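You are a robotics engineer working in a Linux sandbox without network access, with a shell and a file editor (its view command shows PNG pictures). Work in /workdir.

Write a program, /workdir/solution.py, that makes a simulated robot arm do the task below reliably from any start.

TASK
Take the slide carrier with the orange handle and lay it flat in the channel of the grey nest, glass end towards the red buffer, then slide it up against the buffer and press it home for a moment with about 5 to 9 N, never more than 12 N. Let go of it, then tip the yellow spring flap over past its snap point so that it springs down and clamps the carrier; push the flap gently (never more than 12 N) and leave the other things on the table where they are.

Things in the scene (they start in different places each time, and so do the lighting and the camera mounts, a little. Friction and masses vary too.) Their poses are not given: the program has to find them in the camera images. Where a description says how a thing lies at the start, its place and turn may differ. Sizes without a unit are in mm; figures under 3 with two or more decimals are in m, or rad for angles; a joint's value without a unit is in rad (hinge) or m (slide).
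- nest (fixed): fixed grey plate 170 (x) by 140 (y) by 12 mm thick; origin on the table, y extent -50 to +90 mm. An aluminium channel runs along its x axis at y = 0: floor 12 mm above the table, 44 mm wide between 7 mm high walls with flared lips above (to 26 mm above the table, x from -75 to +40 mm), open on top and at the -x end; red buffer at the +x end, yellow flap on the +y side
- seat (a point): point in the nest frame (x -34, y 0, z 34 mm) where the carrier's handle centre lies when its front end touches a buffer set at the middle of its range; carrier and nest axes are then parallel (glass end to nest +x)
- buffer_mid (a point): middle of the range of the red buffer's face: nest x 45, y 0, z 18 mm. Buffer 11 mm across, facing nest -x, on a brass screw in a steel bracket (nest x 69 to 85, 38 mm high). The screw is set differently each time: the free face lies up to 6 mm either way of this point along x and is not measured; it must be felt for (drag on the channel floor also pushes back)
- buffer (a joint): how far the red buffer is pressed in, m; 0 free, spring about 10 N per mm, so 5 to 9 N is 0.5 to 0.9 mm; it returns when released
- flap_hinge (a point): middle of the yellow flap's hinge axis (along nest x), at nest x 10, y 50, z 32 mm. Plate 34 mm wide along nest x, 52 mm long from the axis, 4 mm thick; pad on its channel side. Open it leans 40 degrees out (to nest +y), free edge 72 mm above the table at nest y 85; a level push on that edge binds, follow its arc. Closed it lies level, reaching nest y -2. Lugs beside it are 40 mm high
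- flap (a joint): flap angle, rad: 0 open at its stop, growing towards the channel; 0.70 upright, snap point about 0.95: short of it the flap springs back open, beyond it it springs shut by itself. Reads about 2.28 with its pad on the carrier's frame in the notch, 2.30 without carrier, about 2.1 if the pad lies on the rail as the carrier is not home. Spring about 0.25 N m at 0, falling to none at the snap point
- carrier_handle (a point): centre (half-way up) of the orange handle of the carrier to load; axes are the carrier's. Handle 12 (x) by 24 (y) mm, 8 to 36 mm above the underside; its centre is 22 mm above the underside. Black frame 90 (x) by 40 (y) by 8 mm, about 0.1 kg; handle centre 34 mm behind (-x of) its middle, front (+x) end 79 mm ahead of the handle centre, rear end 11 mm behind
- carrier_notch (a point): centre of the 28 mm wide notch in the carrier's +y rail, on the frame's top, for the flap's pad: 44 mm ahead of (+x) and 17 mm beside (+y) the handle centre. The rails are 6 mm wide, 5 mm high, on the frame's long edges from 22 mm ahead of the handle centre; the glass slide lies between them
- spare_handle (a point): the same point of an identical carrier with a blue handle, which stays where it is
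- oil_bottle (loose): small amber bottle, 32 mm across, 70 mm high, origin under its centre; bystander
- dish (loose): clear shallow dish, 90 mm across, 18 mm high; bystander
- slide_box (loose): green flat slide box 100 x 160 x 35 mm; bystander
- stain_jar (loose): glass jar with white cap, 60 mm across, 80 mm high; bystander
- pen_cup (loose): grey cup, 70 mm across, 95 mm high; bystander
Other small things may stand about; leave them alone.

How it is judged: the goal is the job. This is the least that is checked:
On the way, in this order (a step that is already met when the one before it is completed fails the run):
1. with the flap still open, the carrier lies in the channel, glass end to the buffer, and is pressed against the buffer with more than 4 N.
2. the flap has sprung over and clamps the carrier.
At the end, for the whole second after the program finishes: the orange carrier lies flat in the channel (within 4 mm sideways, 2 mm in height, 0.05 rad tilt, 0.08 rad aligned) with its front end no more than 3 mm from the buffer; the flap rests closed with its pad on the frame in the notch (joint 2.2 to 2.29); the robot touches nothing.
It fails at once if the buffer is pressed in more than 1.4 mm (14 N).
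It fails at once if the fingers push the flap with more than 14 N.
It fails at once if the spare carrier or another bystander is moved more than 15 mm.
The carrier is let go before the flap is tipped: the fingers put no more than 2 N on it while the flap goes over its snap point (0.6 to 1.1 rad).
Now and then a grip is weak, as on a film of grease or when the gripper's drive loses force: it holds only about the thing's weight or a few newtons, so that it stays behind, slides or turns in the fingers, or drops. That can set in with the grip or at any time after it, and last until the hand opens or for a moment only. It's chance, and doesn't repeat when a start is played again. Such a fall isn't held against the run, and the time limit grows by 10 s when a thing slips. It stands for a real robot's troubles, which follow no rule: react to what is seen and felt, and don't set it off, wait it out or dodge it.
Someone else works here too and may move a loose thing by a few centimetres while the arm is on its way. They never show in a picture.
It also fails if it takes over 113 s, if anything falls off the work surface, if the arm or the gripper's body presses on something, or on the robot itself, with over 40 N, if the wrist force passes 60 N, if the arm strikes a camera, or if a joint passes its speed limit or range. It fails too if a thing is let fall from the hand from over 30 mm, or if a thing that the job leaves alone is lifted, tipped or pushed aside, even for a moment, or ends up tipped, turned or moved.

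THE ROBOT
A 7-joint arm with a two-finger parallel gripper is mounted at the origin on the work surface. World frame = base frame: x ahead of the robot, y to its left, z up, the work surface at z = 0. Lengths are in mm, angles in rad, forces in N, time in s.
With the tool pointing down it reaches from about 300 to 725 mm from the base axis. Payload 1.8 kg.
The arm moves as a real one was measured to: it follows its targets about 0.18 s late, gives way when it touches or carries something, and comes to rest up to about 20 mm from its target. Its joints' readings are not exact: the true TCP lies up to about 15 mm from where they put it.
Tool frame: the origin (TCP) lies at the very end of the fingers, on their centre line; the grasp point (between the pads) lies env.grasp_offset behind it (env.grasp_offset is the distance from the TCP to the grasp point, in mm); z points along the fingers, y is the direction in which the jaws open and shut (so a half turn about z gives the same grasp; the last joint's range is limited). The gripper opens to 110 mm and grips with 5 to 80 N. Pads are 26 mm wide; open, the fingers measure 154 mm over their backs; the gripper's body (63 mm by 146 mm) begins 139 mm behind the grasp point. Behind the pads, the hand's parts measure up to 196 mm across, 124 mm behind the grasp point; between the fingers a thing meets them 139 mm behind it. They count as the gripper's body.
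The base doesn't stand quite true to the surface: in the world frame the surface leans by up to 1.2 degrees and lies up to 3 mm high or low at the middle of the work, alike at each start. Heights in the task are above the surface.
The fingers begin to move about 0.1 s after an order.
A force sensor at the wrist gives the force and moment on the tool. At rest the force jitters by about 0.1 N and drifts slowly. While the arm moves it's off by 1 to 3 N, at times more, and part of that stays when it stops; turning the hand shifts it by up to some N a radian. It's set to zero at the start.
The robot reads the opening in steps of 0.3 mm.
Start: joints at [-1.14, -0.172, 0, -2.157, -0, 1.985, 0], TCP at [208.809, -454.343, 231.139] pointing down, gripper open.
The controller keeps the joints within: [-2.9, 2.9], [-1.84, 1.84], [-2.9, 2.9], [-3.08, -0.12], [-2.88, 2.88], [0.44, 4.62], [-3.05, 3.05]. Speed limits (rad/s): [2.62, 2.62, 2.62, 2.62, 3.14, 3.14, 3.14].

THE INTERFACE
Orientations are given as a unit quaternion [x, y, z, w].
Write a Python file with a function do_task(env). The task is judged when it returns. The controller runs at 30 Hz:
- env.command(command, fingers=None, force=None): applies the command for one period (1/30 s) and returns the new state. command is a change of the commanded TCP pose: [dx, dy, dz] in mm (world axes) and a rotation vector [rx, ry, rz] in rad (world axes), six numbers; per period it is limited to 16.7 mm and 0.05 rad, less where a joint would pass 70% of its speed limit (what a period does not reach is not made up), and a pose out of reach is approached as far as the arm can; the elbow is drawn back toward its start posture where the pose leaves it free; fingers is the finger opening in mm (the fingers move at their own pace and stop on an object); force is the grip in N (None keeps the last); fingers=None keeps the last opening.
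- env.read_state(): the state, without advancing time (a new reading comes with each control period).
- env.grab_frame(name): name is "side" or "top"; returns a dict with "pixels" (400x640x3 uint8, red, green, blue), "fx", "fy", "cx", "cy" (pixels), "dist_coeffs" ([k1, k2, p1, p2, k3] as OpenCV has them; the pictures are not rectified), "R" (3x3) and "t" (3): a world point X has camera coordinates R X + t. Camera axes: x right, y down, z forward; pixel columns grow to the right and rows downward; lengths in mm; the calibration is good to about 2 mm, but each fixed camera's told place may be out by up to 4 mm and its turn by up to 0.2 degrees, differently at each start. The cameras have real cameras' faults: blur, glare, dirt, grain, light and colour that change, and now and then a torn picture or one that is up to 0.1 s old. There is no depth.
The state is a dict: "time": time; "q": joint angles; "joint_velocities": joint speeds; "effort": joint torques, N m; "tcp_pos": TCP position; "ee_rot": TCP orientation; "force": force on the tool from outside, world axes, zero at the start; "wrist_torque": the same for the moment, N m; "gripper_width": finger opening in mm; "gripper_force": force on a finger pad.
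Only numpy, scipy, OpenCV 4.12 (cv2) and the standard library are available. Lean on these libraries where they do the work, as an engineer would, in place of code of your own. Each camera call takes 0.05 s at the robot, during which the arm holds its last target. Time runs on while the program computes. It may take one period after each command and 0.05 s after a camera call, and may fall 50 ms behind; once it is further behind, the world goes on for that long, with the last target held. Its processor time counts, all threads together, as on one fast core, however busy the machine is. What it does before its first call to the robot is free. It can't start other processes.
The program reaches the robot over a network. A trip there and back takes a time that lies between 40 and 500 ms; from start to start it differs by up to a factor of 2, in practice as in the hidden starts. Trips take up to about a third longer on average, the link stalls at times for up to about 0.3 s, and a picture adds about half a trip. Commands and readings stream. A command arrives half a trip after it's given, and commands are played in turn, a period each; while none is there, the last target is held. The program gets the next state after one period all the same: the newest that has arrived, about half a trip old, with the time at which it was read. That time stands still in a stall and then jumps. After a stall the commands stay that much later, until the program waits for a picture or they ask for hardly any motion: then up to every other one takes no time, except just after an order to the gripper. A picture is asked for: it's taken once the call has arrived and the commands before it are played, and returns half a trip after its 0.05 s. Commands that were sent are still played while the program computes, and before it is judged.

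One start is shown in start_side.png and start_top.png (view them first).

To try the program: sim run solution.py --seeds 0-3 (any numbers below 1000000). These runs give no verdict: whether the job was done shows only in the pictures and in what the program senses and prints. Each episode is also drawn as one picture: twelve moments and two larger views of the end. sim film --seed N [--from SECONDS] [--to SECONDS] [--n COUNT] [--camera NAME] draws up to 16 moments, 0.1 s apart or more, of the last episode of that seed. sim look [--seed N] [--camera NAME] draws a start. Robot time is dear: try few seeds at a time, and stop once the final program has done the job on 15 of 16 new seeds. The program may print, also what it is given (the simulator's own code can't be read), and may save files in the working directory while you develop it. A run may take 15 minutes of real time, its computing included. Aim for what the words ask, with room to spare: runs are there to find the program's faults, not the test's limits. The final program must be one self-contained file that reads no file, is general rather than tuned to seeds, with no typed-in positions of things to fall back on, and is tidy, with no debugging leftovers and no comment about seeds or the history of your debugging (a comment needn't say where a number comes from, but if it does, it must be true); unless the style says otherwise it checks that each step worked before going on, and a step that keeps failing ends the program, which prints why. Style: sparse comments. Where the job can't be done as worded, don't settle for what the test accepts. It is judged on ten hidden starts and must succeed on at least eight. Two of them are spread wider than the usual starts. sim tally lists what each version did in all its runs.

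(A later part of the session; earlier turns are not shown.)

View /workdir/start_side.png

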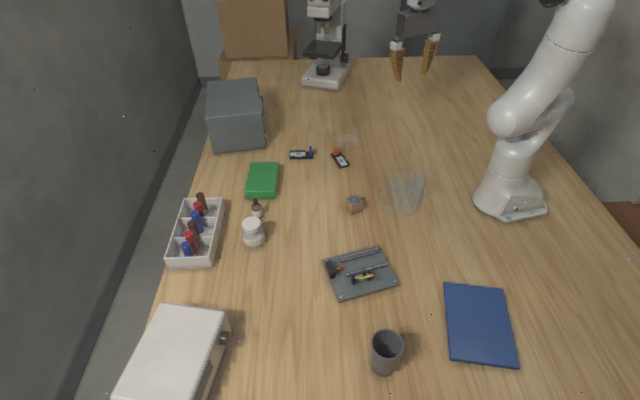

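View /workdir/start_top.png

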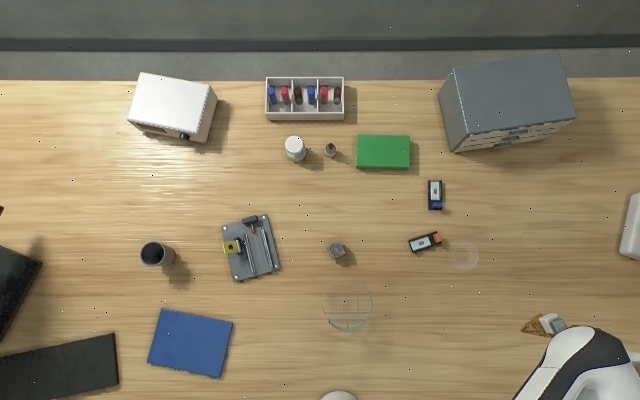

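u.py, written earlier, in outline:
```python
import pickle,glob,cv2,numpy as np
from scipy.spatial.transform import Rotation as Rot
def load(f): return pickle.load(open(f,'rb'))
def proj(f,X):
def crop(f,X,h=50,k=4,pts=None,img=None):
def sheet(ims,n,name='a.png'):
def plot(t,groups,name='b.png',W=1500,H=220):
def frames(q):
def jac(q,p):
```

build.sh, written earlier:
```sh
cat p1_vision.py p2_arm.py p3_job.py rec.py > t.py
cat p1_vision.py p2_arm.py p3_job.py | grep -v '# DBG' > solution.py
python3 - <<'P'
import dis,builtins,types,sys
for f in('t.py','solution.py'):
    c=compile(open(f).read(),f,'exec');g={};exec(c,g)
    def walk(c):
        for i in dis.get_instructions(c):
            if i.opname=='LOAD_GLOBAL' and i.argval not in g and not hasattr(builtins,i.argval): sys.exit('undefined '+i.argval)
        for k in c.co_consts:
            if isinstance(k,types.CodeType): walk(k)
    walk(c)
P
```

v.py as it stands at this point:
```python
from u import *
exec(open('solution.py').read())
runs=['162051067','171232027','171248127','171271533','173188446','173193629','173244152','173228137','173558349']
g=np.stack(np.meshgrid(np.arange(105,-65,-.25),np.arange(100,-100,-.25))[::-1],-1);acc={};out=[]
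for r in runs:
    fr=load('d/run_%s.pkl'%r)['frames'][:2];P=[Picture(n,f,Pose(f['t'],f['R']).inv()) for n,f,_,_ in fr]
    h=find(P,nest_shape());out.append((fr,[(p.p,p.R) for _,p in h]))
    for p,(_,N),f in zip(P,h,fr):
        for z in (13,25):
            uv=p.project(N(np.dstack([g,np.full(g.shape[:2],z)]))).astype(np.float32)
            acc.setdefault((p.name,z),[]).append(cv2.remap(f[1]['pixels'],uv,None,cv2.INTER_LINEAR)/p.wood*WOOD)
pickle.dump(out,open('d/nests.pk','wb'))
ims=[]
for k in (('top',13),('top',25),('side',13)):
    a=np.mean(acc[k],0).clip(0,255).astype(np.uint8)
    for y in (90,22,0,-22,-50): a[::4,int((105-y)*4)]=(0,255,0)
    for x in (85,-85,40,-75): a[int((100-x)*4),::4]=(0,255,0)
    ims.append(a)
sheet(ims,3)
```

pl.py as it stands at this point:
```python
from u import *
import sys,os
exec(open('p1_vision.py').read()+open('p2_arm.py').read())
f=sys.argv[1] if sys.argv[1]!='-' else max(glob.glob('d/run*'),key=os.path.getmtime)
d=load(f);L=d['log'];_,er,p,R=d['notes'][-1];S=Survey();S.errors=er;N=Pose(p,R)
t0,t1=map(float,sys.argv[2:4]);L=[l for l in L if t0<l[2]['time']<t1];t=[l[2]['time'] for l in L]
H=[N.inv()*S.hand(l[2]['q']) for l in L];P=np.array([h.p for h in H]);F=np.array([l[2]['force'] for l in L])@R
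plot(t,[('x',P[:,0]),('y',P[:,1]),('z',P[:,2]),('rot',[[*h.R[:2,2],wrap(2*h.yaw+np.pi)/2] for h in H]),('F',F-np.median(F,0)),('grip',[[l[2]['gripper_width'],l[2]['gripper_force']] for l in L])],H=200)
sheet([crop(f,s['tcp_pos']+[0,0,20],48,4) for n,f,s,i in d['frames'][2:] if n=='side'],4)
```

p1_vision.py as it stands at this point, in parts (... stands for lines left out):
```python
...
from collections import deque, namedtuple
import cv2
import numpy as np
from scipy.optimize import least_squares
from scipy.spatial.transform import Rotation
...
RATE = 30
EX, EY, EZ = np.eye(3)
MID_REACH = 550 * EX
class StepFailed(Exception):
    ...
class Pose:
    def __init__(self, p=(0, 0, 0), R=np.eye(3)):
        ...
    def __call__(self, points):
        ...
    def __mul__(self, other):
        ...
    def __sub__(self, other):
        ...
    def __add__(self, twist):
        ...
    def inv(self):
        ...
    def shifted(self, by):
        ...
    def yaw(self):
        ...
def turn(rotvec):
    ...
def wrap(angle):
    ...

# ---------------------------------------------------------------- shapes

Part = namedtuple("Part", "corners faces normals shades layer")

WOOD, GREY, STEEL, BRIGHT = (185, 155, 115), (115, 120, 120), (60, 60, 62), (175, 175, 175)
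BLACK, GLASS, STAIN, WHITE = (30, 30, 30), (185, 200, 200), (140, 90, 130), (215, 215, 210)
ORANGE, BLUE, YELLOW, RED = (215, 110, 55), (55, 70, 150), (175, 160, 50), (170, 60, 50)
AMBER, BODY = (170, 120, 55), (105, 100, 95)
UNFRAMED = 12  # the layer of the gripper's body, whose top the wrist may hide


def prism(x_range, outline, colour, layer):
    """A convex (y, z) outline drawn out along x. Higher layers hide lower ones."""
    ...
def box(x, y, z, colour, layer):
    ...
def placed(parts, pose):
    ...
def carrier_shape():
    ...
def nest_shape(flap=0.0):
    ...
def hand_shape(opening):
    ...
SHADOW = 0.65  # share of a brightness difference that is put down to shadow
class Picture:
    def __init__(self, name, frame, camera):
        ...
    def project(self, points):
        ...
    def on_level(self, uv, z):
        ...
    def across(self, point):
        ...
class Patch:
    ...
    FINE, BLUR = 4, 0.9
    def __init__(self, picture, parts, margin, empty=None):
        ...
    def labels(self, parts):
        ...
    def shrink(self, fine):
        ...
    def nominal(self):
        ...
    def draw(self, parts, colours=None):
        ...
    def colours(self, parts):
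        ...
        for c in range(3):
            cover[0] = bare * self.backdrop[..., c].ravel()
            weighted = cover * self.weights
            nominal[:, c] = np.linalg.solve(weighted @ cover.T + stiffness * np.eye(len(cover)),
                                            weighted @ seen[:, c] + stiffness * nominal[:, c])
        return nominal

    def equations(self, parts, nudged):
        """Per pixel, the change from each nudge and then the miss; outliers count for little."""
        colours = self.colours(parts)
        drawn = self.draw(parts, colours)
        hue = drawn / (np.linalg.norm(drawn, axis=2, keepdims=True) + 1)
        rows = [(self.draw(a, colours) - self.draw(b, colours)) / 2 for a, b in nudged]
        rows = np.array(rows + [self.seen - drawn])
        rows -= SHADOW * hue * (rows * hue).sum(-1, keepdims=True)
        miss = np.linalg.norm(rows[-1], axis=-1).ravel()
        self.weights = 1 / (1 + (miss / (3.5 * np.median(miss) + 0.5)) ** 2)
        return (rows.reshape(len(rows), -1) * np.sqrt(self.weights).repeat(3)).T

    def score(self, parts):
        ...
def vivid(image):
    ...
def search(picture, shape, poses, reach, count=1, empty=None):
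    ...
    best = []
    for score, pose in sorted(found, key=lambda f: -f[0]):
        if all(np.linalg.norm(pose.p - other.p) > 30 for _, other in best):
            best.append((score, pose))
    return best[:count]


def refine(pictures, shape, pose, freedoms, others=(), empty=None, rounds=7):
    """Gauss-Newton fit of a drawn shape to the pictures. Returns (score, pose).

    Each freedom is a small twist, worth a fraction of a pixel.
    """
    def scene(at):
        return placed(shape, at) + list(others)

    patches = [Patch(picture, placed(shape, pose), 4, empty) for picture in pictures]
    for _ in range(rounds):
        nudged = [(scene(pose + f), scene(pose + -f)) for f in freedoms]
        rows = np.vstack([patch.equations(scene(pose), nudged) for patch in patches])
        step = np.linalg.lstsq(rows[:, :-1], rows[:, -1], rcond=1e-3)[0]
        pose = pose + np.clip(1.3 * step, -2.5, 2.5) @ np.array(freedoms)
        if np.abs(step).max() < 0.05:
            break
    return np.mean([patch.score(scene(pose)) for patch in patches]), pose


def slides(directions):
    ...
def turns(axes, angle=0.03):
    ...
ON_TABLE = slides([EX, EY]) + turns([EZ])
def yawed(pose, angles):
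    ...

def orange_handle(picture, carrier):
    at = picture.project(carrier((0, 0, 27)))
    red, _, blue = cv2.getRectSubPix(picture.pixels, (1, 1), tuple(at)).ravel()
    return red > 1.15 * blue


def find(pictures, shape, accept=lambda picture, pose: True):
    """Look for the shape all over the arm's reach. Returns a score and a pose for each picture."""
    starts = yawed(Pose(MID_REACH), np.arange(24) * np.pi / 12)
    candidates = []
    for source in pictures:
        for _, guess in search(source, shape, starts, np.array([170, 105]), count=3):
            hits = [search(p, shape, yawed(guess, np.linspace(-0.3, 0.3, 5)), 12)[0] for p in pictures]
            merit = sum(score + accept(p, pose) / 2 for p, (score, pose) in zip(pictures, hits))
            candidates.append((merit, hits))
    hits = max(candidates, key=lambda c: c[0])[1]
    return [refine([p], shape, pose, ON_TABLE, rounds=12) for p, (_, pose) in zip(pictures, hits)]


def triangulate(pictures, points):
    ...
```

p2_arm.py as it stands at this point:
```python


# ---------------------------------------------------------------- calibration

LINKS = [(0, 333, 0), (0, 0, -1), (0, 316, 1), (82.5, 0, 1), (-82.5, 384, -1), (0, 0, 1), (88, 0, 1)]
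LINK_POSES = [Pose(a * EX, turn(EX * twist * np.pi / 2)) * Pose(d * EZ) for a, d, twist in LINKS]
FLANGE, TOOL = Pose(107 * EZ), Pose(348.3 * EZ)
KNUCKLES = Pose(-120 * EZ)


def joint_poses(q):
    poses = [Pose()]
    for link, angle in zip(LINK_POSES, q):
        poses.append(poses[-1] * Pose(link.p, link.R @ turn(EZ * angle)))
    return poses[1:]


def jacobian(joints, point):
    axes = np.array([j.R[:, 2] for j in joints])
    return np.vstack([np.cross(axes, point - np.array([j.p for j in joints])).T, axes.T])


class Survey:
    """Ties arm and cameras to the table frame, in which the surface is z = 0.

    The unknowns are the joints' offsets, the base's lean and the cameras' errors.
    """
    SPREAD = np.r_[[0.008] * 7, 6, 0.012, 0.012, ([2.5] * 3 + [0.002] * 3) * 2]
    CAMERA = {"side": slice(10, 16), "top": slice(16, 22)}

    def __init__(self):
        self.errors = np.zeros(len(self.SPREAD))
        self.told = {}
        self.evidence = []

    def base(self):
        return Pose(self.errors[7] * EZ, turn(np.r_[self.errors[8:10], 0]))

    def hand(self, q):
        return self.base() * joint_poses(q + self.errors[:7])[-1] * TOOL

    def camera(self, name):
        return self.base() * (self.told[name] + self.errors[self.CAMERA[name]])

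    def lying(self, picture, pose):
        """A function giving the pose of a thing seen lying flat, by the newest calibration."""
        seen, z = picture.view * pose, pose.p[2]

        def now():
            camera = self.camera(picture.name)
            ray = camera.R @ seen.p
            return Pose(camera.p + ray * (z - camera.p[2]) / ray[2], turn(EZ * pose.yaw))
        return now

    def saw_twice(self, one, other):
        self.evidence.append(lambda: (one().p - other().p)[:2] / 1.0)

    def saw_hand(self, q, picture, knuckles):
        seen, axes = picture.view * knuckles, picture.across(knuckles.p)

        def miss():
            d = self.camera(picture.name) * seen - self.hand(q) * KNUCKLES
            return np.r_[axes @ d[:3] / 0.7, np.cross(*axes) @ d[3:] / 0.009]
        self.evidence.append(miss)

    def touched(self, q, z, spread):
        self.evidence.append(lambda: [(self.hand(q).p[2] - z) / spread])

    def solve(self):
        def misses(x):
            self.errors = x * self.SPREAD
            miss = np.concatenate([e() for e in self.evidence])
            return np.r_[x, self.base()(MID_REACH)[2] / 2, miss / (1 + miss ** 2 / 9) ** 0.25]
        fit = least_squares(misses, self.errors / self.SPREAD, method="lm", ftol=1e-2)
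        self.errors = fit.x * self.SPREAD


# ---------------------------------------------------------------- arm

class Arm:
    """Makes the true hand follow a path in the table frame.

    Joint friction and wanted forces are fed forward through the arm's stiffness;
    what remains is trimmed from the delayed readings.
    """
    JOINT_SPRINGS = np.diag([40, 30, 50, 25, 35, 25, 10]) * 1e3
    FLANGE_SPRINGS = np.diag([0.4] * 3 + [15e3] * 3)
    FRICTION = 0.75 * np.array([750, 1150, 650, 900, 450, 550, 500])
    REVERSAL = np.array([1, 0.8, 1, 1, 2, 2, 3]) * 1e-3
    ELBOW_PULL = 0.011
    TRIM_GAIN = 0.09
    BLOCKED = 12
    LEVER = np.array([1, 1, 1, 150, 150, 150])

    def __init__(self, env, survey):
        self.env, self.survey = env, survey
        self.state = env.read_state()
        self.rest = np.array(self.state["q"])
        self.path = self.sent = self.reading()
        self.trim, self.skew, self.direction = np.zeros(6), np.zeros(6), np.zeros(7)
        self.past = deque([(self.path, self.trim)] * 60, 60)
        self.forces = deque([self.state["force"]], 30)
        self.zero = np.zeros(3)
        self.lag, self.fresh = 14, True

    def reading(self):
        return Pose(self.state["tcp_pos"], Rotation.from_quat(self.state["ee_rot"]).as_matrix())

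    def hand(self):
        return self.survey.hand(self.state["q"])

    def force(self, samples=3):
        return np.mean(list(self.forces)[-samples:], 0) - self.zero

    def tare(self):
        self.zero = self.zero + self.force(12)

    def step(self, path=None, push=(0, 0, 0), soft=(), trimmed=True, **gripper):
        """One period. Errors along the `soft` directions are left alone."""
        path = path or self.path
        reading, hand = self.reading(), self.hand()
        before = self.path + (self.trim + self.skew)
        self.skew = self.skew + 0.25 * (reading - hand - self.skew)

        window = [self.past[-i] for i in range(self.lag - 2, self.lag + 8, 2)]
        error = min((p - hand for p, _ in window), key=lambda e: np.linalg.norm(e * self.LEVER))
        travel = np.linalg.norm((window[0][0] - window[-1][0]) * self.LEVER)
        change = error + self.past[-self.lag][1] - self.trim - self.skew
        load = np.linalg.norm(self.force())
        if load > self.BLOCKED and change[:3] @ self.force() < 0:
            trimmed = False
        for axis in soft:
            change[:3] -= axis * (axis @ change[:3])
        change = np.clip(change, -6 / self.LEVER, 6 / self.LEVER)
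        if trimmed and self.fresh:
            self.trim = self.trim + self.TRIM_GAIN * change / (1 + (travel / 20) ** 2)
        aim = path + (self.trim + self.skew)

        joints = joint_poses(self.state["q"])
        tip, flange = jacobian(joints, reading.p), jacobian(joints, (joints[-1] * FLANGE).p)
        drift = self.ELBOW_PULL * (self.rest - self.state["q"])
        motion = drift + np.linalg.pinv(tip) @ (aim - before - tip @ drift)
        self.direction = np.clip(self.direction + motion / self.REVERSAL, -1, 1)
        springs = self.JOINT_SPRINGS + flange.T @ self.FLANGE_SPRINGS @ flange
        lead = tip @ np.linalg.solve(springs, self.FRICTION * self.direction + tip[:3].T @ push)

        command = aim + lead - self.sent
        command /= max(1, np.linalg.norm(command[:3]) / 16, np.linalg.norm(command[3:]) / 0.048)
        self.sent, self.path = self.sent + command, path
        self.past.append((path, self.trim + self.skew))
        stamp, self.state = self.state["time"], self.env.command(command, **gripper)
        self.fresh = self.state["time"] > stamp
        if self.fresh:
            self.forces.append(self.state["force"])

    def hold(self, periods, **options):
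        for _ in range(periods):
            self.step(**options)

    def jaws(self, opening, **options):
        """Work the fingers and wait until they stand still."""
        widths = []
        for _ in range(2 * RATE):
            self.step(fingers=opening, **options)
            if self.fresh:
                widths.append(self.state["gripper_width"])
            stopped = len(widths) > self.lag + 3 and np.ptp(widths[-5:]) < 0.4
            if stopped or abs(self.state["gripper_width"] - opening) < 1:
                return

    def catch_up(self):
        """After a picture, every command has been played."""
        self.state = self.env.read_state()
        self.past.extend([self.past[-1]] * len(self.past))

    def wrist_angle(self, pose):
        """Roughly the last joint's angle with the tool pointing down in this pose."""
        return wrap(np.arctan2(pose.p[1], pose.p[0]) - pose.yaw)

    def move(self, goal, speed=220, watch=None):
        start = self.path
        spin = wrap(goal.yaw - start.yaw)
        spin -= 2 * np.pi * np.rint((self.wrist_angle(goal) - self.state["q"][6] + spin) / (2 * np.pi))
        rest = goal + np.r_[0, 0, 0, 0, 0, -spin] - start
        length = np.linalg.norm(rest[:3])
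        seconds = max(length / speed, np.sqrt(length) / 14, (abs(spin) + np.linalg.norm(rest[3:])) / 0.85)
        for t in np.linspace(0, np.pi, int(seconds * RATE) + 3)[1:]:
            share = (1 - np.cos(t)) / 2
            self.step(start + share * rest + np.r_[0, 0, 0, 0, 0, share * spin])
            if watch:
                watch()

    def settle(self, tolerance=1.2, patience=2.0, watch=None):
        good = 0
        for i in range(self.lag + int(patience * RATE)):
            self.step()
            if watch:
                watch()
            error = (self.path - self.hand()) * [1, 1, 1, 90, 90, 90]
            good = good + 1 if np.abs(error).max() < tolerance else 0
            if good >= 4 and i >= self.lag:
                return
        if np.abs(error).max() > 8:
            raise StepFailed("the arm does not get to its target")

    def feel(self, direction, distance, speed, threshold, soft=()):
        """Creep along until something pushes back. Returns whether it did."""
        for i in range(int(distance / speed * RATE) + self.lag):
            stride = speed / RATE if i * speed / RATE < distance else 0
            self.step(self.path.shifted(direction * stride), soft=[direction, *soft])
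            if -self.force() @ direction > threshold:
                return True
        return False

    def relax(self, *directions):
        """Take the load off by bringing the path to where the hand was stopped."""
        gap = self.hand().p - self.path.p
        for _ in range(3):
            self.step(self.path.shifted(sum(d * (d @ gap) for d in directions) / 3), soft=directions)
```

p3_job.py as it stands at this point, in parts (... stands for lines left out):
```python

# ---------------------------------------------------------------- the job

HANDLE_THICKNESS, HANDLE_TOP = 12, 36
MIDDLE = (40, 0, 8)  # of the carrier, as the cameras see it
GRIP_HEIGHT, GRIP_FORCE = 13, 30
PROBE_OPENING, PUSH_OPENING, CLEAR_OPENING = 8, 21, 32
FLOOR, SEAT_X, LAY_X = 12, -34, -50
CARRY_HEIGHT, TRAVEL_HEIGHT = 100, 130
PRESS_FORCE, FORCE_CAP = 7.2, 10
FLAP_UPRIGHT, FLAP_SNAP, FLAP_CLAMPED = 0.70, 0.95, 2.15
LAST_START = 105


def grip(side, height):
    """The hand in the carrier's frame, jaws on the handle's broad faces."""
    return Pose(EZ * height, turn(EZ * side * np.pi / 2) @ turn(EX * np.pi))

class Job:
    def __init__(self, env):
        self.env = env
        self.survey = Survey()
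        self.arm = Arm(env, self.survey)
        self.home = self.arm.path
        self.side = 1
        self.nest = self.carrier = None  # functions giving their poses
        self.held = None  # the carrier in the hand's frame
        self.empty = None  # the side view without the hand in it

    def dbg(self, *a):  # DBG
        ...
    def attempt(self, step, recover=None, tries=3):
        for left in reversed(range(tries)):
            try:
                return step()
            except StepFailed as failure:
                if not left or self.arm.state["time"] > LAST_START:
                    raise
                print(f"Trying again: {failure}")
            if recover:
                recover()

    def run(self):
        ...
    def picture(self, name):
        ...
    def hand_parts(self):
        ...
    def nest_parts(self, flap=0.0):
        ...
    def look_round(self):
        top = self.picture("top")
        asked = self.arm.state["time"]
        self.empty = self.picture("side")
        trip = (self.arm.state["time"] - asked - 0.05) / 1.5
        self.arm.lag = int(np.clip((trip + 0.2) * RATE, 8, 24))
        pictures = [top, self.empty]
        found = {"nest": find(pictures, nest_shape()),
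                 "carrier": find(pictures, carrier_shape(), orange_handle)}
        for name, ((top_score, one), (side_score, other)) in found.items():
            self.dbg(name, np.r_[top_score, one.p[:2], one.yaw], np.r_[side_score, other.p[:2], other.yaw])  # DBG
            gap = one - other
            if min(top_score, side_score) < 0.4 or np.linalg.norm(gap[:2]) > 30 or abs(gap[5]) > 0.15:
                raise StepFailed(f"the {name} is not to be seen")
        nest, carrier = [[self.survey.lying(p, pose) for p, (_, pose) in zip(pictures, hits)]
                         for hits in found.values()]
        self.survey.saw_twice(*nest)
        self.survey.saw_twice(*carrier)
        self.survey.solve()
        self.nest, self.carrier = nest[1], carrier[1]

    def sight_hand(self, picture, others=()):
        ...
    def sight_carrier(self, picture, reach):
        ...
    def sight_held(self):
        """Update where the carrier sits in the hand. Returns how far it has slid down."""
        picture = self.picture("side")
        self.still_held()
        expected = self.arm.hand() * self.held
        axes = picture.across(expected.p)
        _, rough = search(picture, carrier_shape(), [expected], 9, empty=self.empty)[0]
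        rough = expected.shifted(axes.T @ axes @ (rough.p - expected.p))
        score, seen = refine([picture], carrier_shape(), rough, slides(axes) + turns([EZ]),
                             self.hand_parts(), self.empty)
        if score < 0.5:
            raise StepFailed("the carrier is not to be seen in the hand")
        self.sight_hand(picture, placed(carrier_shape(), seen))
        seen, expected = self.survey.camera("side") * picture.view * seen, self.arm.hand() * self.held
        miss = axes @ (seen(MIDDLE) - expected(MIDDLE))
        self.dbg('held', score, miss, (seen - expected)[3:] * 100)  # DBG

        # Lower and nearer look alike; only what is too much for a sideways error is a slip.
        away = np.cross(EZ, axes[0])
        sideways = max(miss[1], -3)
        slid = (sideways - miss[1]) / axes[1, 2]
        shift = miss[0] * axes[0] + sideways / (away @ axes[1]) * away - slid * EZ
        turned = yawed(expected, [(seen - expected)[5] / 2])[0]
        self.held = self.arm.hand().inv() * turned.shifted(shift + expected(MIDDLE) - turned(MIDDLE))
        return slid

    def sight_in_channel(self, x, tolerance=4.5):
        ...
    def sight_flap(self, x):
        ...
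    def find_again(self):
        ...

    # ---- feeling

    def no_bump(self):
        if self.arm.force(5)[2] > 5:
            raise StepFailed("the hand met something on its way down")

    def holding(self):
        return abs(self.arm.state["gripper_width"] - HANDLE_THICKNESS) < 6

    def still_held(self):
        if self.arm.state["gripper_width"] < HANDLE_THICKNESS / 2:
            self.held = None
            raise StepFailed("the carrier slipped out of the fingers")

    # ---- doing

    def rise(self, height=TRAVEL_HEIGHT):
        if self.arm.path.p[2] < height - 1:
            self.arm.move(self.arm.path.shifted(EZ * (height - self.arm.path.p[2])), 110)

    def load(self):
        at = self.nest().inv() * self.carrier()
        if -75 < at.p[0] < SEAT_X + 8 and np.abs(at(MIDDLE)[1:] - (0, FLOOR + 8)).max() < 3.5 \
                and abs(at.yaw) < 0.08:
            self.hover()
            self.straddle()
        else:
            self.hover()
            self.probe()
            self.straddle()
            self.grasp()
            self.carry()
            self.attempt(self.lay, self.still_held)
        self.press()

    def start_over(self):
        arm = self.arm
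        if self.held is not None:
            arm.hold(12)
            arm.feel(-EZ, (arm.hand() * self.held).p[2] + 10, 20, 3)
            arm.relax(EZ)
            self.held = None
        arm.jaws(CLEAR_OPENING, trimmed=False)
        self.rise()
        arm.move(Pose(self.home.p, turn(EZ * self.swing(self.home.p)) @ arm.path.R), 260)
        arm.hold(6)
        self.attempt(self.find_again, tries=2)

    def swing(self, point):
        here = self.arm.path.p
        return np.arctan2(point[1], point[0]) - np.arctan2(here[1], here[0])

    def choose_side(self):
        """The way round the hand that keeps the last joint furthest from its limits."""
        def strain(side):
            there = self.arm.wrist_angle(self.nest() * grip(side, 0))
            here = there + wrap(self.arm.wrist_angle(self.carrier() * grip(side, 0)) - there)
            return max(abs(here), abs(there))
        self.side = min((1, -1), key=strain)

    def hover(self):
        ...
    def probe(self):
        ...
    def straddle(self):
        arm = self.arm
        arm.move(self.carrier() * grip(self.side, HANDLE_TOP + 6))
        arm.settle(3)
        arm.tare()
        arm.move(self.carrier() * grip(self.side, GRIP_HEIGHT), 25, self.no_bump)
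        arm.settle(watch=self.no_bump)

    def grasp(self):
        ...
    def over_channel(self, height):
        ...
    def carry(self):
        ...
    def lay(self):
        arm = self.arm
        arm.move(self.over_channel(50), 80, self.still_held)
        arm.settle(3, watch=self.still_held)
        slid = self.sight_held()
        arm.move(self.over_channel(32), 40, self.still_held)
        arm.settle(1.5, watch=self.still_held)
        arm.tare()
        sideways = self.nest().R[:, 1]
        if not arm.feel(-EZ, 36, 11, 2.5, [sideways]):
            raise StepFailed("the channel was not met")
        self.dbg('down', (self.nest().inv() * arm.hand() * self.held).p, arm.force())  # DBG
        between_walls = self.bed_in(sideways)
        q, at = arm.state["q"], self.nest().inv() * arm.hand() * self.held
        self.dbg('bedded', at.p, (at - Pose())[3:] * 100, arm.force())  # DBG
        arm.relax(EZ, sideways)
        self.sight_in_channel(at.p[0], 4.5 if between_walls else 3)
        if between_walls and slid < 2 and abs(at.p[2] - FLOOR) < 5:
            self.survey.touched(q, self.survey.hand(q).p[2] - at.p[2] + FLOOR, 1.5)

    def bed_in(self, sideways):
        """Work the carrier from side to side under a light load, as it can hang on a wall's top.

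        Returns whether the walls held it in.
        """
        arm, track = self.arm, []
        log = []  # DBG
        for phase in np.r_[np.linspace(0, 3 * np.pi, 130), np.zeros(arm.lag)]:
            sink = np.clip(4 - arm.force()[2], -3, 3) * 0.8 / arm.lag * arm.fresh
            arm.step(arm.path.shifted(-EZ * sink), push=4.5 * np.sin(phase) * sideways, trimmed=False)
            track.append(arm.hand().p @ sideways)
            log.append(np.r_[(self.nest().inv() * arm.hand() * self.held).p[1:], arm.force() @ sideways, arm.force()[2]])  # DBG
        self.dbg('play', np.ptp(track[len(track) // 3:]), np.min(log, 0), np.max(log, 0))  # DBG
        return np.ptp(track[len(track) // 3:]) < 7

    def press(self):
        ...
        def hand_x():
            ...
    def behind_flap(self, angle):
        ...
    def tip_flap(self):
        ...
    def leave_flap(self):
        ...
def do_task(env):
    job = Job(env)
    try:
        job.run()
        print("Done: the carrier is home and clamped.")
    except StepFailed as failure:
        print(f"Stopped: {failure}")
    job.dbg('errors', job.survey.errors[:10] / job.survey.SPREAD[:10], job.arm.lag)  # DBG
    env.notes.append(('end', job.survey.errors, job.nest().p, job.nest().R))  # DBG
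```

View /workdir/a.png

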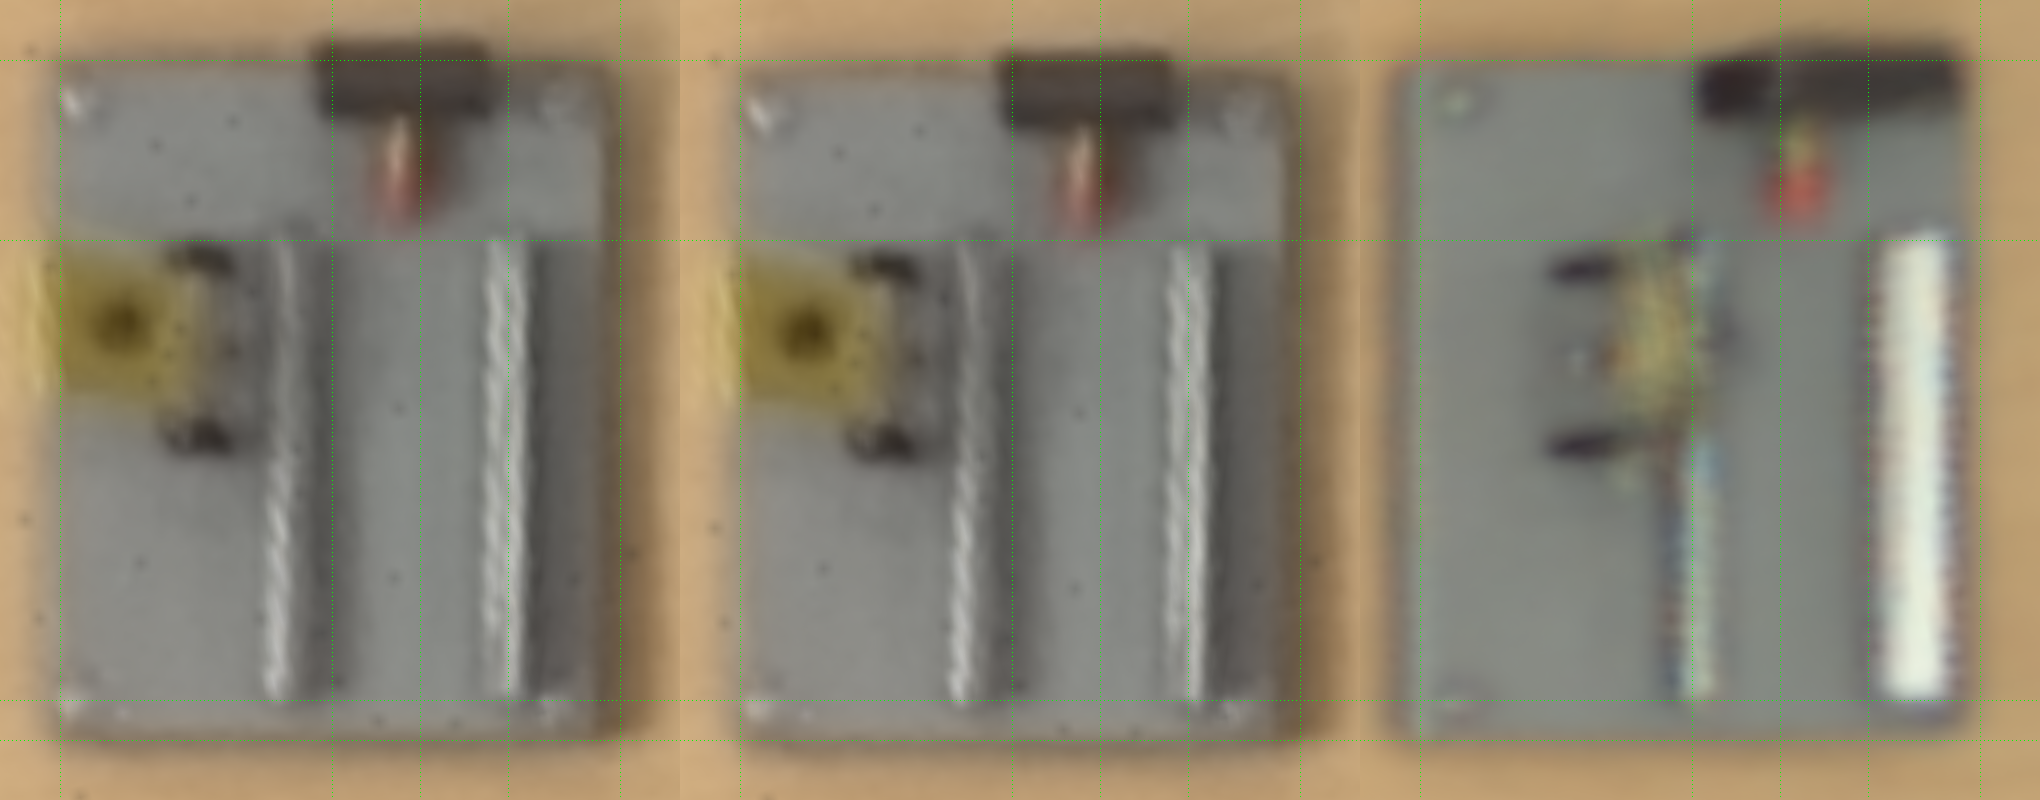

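```bash
cd /workdir; cat > v.py <<'E'
from u import *
exec(open('solution.py').read())
out=load('d/nests.pk');full=nest_shape();nolip=[p for p in full if p.shades[0][0]!=BRIGHT]
bolts=[box((x-3,x+3),(y-3,y+3),(12,14),WHITE,1) for x in(-75,75) for y in(-40,80)]
for name,sh in (('full',full),('nolip',nolip),('nolip+bolts',nolip+bolts)):
  for SHADOW in (.65,.9,1.):
    for cam in (0,1):
      o=[]
      for fr,h in out:
        n,f,_,_=fr[cam];P=Picture(n,f,Pose(f['t'],f['R']).inv());N=Pose(*h[cam])
        _,M=refine([P],sh,N,ON_TABLE,rounds=12);o.append([*(N.inv()*M).p[:2],100*(M.yaw-Pose(*h[1]).yaw)])
      o=np.array(o);print(name,SHADOW,n,'y',o[:,1].round(1),'mean',o.mean(0),'sd',o.std(0))
print('carrier')
for fr,h in out:
    SHADOW=.65;P=[Picture(n,f,Pose(f['t'],f['R']).inv()) for n,f,_,_ in fr];h=find(P,carrier_shape(),orange_handle);SHADOW=.95
    print([(refine([p],carrier_shape(),c,ON_TABLE)[1](MIDDLE)-c(MIDDLE))[:2] for p,(_,c) in zip(P,h)])
E
OMP_NUM_THREADS=1 python3 v.py
```

```text
full 0.65 top y [-0.3 -0.1  0.   0.  -0.1 -0.   0.1 -0.  -0. ] mean [-0.   -0.04  0.91] sd [0.06 0.11 0.89]
full 0.65 side y [-0.1  0.2 -0.2 -0.1 -0.2 -0.   0.  -0.  -0.1] mean [-0.01 -0.05  0.  ] sd [0.05 0.1  0.05]
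full 0.9 top y [ 3.1 -0.2  4.1  4.8  3.5  3.9  3.3  3.7  1.7] mean [0.15 3.11 0.16] sd [1.02 1.41 0.44]
full 0.9 side y [ 0.8  0.2 -0.   1.   0.3  0.6  0.3  1.1  0.3] mean [ 0.12  0.51 -0.01] sd [0.63 0.36 0.68]
full 1.0 top y [ 3.8 -0.2  4.9  6.   4.3  4.7  3.9  4.5  2.3] mean [ 0.15  3.8  -0.05] sd [1.32 1.68 0.6 ]
full 1.0 side y [ 1.2  0.2 -0.1  1.4  0.5  1.2  0.1  1.3  0.6] mean [ 0.08  0.71 -0.1 ] sd [0.86 0.53 1.04]
nolip 0.65 top y [ 1.  -0.   1.2  0.6  1.3  1.3  1.6  1.8 -0.7] mean [-0.2   0.89  0.16] sd [0.19 0.76 0.69]
nolip 0.65 side y [0.7 0.3 0.7 0.7 0.7 1.4 0.8 1.5 0.2] mean [-0.15  0.77 -0.36] sd [0.23 0.4  0.5 ]
nolip 0.9 top y [ 3.1 -0.2  4.3  5.3  3.8  4.1  3.5  4.   1.7] mean [ 0.05  3.28 -0.06] sd [1.05 1.53 0.55]
nolip 0.9 side y [ 1.   0.4 -0.1  0.6  0.9  1.2  0.2  1.4  0.6] mean [ 0.1   0.69 -0.03] sd [0.64 0.45 0.74]
nolip 1.0 top y [ 3.7 -0.2  4.9  6.1  4.3  4.7  3.8  4.4  2.2] mean [ 0.12  3.79 -0.1 ] sd [1.34 1.72 0.69]
nolip 1.0 side y [ 1.   0.4 -0.2  0.6  0.8  1.   0.2  1.3  0.8] mean [0.16 0.66 0.06] sd [0.8  0.46 0.78]
nolip+bolts 0.65 top y [ 0.9 -0.   1.1  0.7  1.6  1.2  1.6  1.8 -0.8] mean [-0.22  0.9   0.1 ] sd [0.24 0.8  0.67]
nolip+bolts 0.65 side y [0.7 0.3 0.7 0.7 0.7 1.3 0.7 1.5 0.2] mean [-0.14  0.75 -0.32] sd [0.23 0.38 0.49]
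nolip+bolts 0.9 top y [ 3.2 -0.2  4.2  5.2  3.7  4.1  3.5  4.   1.7] mean [ 0.07  3.27 -0.05] sd [1.06 1.52 0.54]
nolip+bolts 0.9 side y [ 1.   0.4 -0.   0.6  0.9  1.3  0.2  1.3  0.6] mean [ 0.12  0.71 -0.04] sd [0.66 0.44 0.74]
nolip+bolts 1.0 top y [ 3.7 -0.2  5.   6.2  4.3  4.7  3.9  4.5  2.3] mean [ 0.15  3.8  -0.08] sd [1.33 1.72 0.66]
nolip+bolts 1.0 side y [ 1.   0.4 -0.3  0.6  0.7  1.   0.1  1.5  0.8] mean [0.16 0.67 0.06] sd [0.81 0.5  0.79]
carrier
[array([-0.02,  0.68]), array([-0.83,  0.82])]
[array([-0.32,  0.75]), array([0.01, 1.24])]
[array([-0.81,  0.22]), array([0.58, 1.62])]
[array([0.45, 0.28]), array([0.1, 1.4])]
[array([-0.54,  0.29]), array([-0.05, -0.99])]
[array([ 0.06, -0.06]), array([-0.56,  0.66])]
[array([ 0.03, -0.46]), array([-0.03,  1.82])]
[array([-0.49, -0.35]), array([0.3 , 0.33])]
[array([0.29, 0.99]), array([0.81, 0.88])]
```

```bash
cd /workdir; cat > ed.py <<'E'
class F:
    def __init__(s,f): s.f=f;s.s=open(f).read()
    def __call__(s,a,b):
        assert s.s.count(a)==1,(s.s.count(a),a)
        s.s=s.s.replace(a,b);open(s.f,'w').write(s.s)
    def span(s,a,b,c):
        i=s.s.index(a);s(s.s[i:s.s.index(b,i)],c)
v,a,j=F('p1_vision.py'),F('p2_arm.py'),F('p3_job.py')
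E
python3 - <<'E'
from ed import *
v("def equations(self, parts, nudged):","def equations(self, parts, nudged, shadow):");v("rows -= SHADOW *","rows -= shadow *")
v("empty=None, rounds=7):","empty=None, rounds=7, shadow=SHADOW):");v("scene(pose), nudged)","scene(pose), nudged, shadow)")
v("accept=lambda picture, pose: True):","accept=lambda picture, pose: True, shadow=SHADOW):")
v("rounds=12) for p,","rounds=12, shadow=shadow)\n            for p,")
v("ORANGE, BLUE, YELLOW, RED = (215, 110, 55), (55, 70, 150),","ORANGE, YELLOW, RED = (215, 110, 55),")
v("np.array([170, 105])","np.array([210, 115])")
a("turn(EZ * pose.yaw))","pose.R)");a("a thing seen lying flat, by","a thing seen at a known height, by")
a.span("    def feel","    def relax",'''    def feel(self, direction, distance, speed, threshold, soft=(), watch=None):
        """Creep along until something keeps pushing back. Returns whether it did."""
        stride, soft = speed / RATE, [direction, *soft]
        for i in range(int(distance / stride) + self.lag):
            self.step(self.path.shifted(direction * stride * (i * stride < distance)), soft=soft)
            if watch:
                watch()
            if -self.force() @ direction > threshold:
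                self.hold(6, soft=soft)
                if -self.force() @ direction > 0.8 * threshold:
                    return True
        return False

''')
j("find(pictures, nest_shape()),","find(pictures, nest_shape(), shadow=0.9),")
j.span("    def holding","    def still_held","")
j.span("        miss = axes @ (seen(MIDDLE)","        return slid",'''        twist, pivot = (seen - expected)[5], MIDDLE
        self.dbg('held', score, axes @ (seen(pivot) - expected(pivot)), twist * 100)  # DBG
        if abs(twist) > 0.045:  # flat pads allow no such turn: the glass end droops
            twist, pivot = 0, (0, 0, 8)
        miss = axes @ (seen(pivot) - expected(pivot))

        # Lower and nearer look alike; only what is too much for a sideways error is a slip.
        away = np.cross(EZ, axes[0])
        sideways = max(miss[1], -3)
        slid = (sideways - miss[1]) / axes[1, 2]
        shift = miss[0] * axes[0] + sideways / (away @ axes[1]) * away - slid * EZ
        turned = yawed(expected, [twist / 2])[0]
        self.held = self.arm.hand().inv() * turned.shifted(shift + expected(pivot) - turned(pivot))
''')
j("2.5, [sideways]):","2.5, [sideways], self.still_held):")
j("            track.append(arm","            self.still_held()\n            track.append(arm")
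j.span("        self.sight_in_channel(at.p[0], 4.5","    def bed_in",'''        above_carrier = self.survey.hand(q).p[2] - at.p[2]
        if at.p[2] > FLOOR + 8 and slid < 2:
            self.survey.touched(q, LIP_TOP + above_carrier, 4)
            raise StepFailed("the carrier rests on a lip of the channel")
        self.sight_in_channel(at.p[0], 4.5 if between_walls else 3)
        if between_walls and slid < 2 and abs(at.p[2] - FLOOR) < 5:
            self.survey.touched(q, FLOOR + above_carrier, 1.2)

''')
j("FLOOR, SEAT_X, LAY_X = 12, -34, -50","FLOOR, LIP_TOP, SEAT_X, LAY_X = 12, 25, -34, -51")
j.span("    def load","    def choose_side",'''    def load(self):
        at = self.nest().inv() * self.carrier()
        in_channel = (-75 < at.p[0] < SEAT_X + 8 and np.abs((at - Pose())[3:]).max() < 0.08
                      and np.abs(at(MIDDLE) - MIDDLE - EZ * FLOOR)[1:].max() < 3)
        self.hover()
        if in_channel:
            self.straddle()
        else:
            self.probe()
            self.straddle()
            self.grasp()
            self.carry()
            self.attempt(self.lay, self.still_held)
        self.press()

    def let_go(self):
        arm = self.arm
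        if self.held is not None:
            arm.hold(arm.lag + 12)
            arm.tare()
            arm.feel(-EZ, (arm.hand() * self.held).p[2] + 10, 15, 3)
            arm.relax(EZ)
            self.held = None
        arm.jaws(CLEAR_OPENING, trimmed=False)
        self.rise()

    def start_over(self):
        self.let_go()
        here, home = self.arm.path, self.home.p
        swing = np.arctan2(home[1], home[0]) - np.arctan2(here.p[1], here.p[0])
        self.arm.move(Pose(home, turn(EZ * swing) @ here.R), 260)
        self.arm.hold(6)
        self.attempt(self.find_again, tries=2)

''')
j("""        arm.move(self.carrier() * grip(self.side, HANDLE_TOP + 6))
""","""        handle = self.carrier() * Pose(-2 * EX)  # closing jaws must never drive it into the buffer
        arm.move(handle * grip(self.side, HANDLE_TOP + 6))
""")
j("arm.move(self.carrier() * grip(self.side, GRIP_HEIGHT)","arm.move(handle * grip(self.side, GRIP_HEIGHT)")
j("LAST_START = 105","LAST_RETRY_TIME = 105");j("> LAST_START","> LAST_RETRY_TIME")
j("        self.empty = None","        self.seat = None  # nest x of the handle when home\n        self.empty = None")
j('''        print(f"Stopped: {failure}")
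''','''        print(f"Stopped: {failure}")
        job.let_go()
''')
E
cat > inj.py <<'E'

_cmd=_Rec.command
def _faulty(s,c,fingers=None,force=None):
    st=s.env.read_state();k=s.__dict__.setdefault('k',dict(n=0,drop=None))
    if st['gripper_force']>20: k['n']+=1
    mode=int(abs(s.frames[0][1]['t'][0]))
    when={41:1,62:65,30:150}.get(mode,100)
    if k['drop'] is None and k['n']>=when+6: k['drop']=0;print('INJECT',mode,st['time'],st['tcp_pos'])
    if k['drop'] is not None and k['drop']<=(25 if when==1 else 6):
        k['drop']+=1;fingers=17 if k['drop']<=(25 if when==1 else 6) else 0
    return _cmd(s,c,fingers,force)
_Rec.command=_faulty
E
sh build.sh && cat t.py inj.py > ti.py && sim run ti.py --seeds 0-2 && sim run ti.py --seeds 5
```

```text
seed 0: ran (78.9 s, 4.52 s of it while the program computed)
  peaks (forces smoothed over 0.04 s; joint_speed as a share of its limit): {'wrist_N': 7.48, 'joint_speed': 0.31}
  printed:
    0.8 nest [  0.77 549.53 228.37  -0.29] [  0.91 544.32 229.91  -0.29]
    0.8 carrier [   0.89  500.13 -227.05   -0.52] [   0.95  498.22 -218.15   -0.55]
    8.3 carrier 0.96 [ 0.08  0.14 -0.01]
    8.3 hand 0.89 [ 3.32 -7.62] 2.52
    13.9 touch True [ 0.32  0.23 35.3 ]
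    15.3 carrier 0.9 [-0.01 -0.53  0.  ]
    15.3 hand 0.89 [-0.04 -0.49] 0.22
    19.6 grip [-1.8   0.61 13.92] 9.86 29.99 [-0.34  0.5   1.21]
    INJECT 41 19.7333 [ 503.50276169 -232.6994967    15.48846679]
    Trying again: the carrier slipped out of the fingers
    24.9 again 0.92 [ 496.15 -225.62    0.42] -0.53 [0.   0.04 1.  ] [  82.89 -449.35    0.42]
    30.6 carrier 0.95 [-0.02  0.25 -0.  ]
    30.6 hand 0.89 [-0.58 -0.37] 0.68
    34.2 touch True [ 0.39  0.22 35.96]
    35.7 carrier 0.9 [ 0.08 -0.56  0.  ]
    35.7 hand 0.89 [ 0.3  -0.42] 0.28
    39.1 grip [-3.33  0.49 14.17] 9.86 30.0 [-0.3   0.46  0.87]
    44.7 hand 0.84 [0.26 2.21] 0.99
    44.7 held 0.92 [ 0.49 -1.36] 1.84
    48.8 down [-50.22  -2.3   18.82] [-0.88 -0.16  3.86]
    53.6 play 3.29 [-2.27 11.93 -3.11  0.65] [ 1.64 18.78  2.53  6.98]
    53.6 bedded [-52.     1.19  12.05] [ 0.54 -0.26 -1.  ] [-0.68  0.62  3.25]
    54.2 channel 0.89 -50.58 -0.25 0.0
    60.2 buffer [-25.49   0.2   27.03] [-2.92  0.1   1.63]
    62.4 pressed [-24.66  -0.2   27.1 ] [-6.6   0.58  2.13] 7.04 4.33 21
    65.5 seat -30.66
    66.1 channel 0.9 -30.22 -0.58 -0.0
    74.2 flap force 5.38
    77.3 flap 2.24 0.9 0.26
    Done: the carrier is home and clamped.
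    77.3 errors [ 0.43  0.22  0.58 -1.27 -0.23 -1.1  -0.5   0.15 -0.93  0.01] 14
    d/run_178558211.pkl t=77.4
seed 1: ran (76.33 s, 4.77 s of it while the program computed)
  peaks (forces smoothed over 0.04 s; joint_speed as a share of its limit): {'wrist_N': 7.37, 'joint_speed': 0.3}
  printed:
    0.6 nest [  0.8  630.58 128.27   0.27] [  0.83 632.06 122.48   0.26]
    0.6 carrier [   0.87  624.17 -189.6    -1.38] [   0.84  626.17 -191.62   -1.37]
    7.6 carrier 0.81 [-0.02 -0.03 -0.  ]
    7.6 hand 0.81 [  4.65 -10.94] 2.62
    11.7 touch True [-0.21 -0.16 33.22]
    12.9 carrier 0.73 [-0.08 -2.87  0.  ]
    12.9 hand 0.85 [0.11 0.22] 0.71
    15.9 grip [-2.25  0.64 12.94] 9.86 30.0 [-0.31  0.14  0.83]
    INJECT 62 18.0667 [ 627.62528074 -133.68594344  116.11656268]
    Trying again: the carrier slipped out of the fingers
    23.2 again 0.86 [604.46  14.37  -0.2 ] -0.6 [0.01 0.01 1.  ] [-55.44 -99.63  -0.2 ]
    29.9 carrier 0.85 [-0.04  0.04  0.  ]
    29.9 hand 0.81 [-1.17  0.33] -0.06
    34.0 touch True [ 0.82  0.72 35.34]
    35.3 carrier 0.78 [ 0.03 -0.41  0.  ]
    35.3 hand 0.83 [-0.19 -0.26] 0.76
    38.9 grip [-2.89 -0.47 13.67] 9.86 30.0 [ 0.06 -0.09  0.19]
    43.4 hand 0.49 [ 0.27 -0.66] 0.83
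    43.4 held 0.64 [ 0.29 -1.8 ] -3.23
    47.3 down [-49.75  -3.05  19.16] [-1.34  0.6   4.15]
    52.0 play 4.26 [-3.04 12.17 -2.64  0.29] [ 3.5  19.16  5.66  5.73]
    52.0 bedded [-49.17   0.24  12.17] [ 0.53 -0.52  0.05] [-0.63  0.89  3.53]
    52.5 channel 0.71 -49.14 -3.25 0.01
    58.8 buffer [-30.12   0.57  26.89] [-2.8   0.39  1.77]
    60.8 pressed [-29.11   0.54  27.11] [-6.86  0.37  1.36] 7.15 5.23 21
    63.8 seat -35.11
    64.2 channel 0.82 -35.25 -3.83 0.04
    71.8 flap force 6.39
    74.8 flap 2.22 0.81 0.35
    Done: the carrier is home and clamped.
    74.8 errors [ 0.48  0.81  0.34 -0.74 -0.62 -1.02 -0.77  0.03 -0.79 -0.05] 11
    d/run_178557633.pkl t=74.9
seed 2: ran (34.38 s, 4.88 s of it while the program computed)
  peaks (forces smoothed over 0.04 s; joint_speed as a share of its limit): {'wrist_N': 5.59, 'joint_speed': 0.33}; upsets: ['carrier was moved 19 mm at 4.8 s']
  printed:
    0.9 nest [  0.83 477.73  41.29  -0.25] [  0.89 480.46  48.09  -0.24]
    0.9 carrier [   0.9   502.49 -193.58    0.36] [   0.87  504.97 -180.67    0.33]
    7.7 carrier 0.81 [17.15 -9.94  0.02]
    7.7 hand 0.87 [-2.2 -7.5] 1.35
    11.6 touch True [ 0.81 -0.42 38.39]
    13.3 carrier 0.8 [ 0.35 -0.33  0.01]
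    13.3 hand 0.84 [ 0.59 -0.72] 0.59
    17.6 grip [-2.63  1.39 13.97] 9.86 30.0 [-0.43  0.23  0.28]
    22.9 hand 0.87 [0.35 0.43] 1.11
    22.9 held 0.93 [1.19 0.63] 1.7
    INJECT 30 23.5167 [432.45888451  54.47044849  69.99201091]
    Trying again: the carrier slipped out of the fingers
    Trying again: the carrier slipped out of the fingers
    29.3 again 0.56 [ 562.15 -294.12    1.9 ] -0.01 [-0.01  0.04  1.  ] [ 162.73 -307.18    1.9 ]
    Trying again: the carrier is not to be seen lying handle up
    31.7 again 0.57 [ 562.28 -294.16    1.38] -0.01 [-0.02  0.02  1.  ] [ 162.87 -307.19    1.38]
    Stopped: the carrier is not to be seen lying handle up
    32.7 errors [ 0.61  1.13  0.67 -0.14 -0.15 -0.13 -0.35 -0.02 -1.08 -0.03] 15
    d/run_178265003.pkl t=32.7
seed 0 drawn, picture: /workdir/pics/film_21_0.png
seed 1 drawn, picture: /workdir/pics/film_21_1.png
seed 2 drawn, picture: /workdir/pics/film_21_2.png
3 run
seed 5: ran (49.06 s, 6.88 s of it while the program computed)
  peaks (forces smoothed over 0.04 s; joint_speed as a share of its limit): {'wrist_N': 4.16, 'joint_speed': 0.25}
  printed:
    0.8 nest [  0.79 519.11  66.11  -0.14] [  0.91 520.68  67.93  -0.14]
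    0.8 carrier [   0.85  529.15 -193.72   -0.85] [   0.79  532.56 -188.16   -0.85]
    7.7 carrier 0.79 [ 0.28 -0.44 -0.  ]
    7.7 hand 0.86 [ 3.95 -6.71] 2.28
    11.9 touch True [-0.06  0.15 35.76]
    13.2 carrier 0.73 [ 0.12 -0.21 -0.  ]
    13.2 hand 0.85 [ 0.81 -1.26] 0.03
    16.4 grip [-2.42  0.32 14.12] 9.86 29.98 [-0.43  0.17  0.91]
    Trying again: the carrier slipped out of the fingers
    21.0 again 0.83 [ 528.68 -191.13    0.43] -0.84 [0.06 0.06 1.  ] [  43.36 -253.88    0.43]
    26.2 carrier 0.8 [-0.02  0.01  0.  ]
    26.2 hand 0.87 [-0.75 -0.03] 0.76
    29.7 touch True [ 0.7  -1.49 35.48]
    31.1 carrier 0.75 [ 0.44 -0.25 -0.01]
    31.1 hand 0.84 [0.33 0.12] 0.3
    35.2 grip [-1.97  0.32 13.88] 9.86 30.0 [-0.36  0.13  1.3 ]
    INJECT 49 38.4 [478.50097551  62.28093775 116.01762908]
    Trying again: the carrier slipped out of the fingers
    Trying again: the carrier slipped out of the fingers
    44.0 again 0.54 [ 657.5  -319.64  -12.41] 3.11 [0.25 0.15 0.96] [ 188.62 -364.01  -12.41]
    Trying again: the carrier is not to be seen lying handle up
    46.1 again 0.55 [ 656.77 -319.25  -11.18] 3.1 [0.25 0.14 0.96] [ 187.85 -363.73  -11.18]
    Stopped: the carrier is not to be seen lying handle up
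    47.5 errors [ 0.43  0.52  0.43 -0.89 -0.37 -0.72 -0.32  0.06 -0.93 -0.03] 12
    d/run_179019250.pkl t=47.5
seed 5 drawn, picture: /workdir/pics/film_22_5.png
1 run
```

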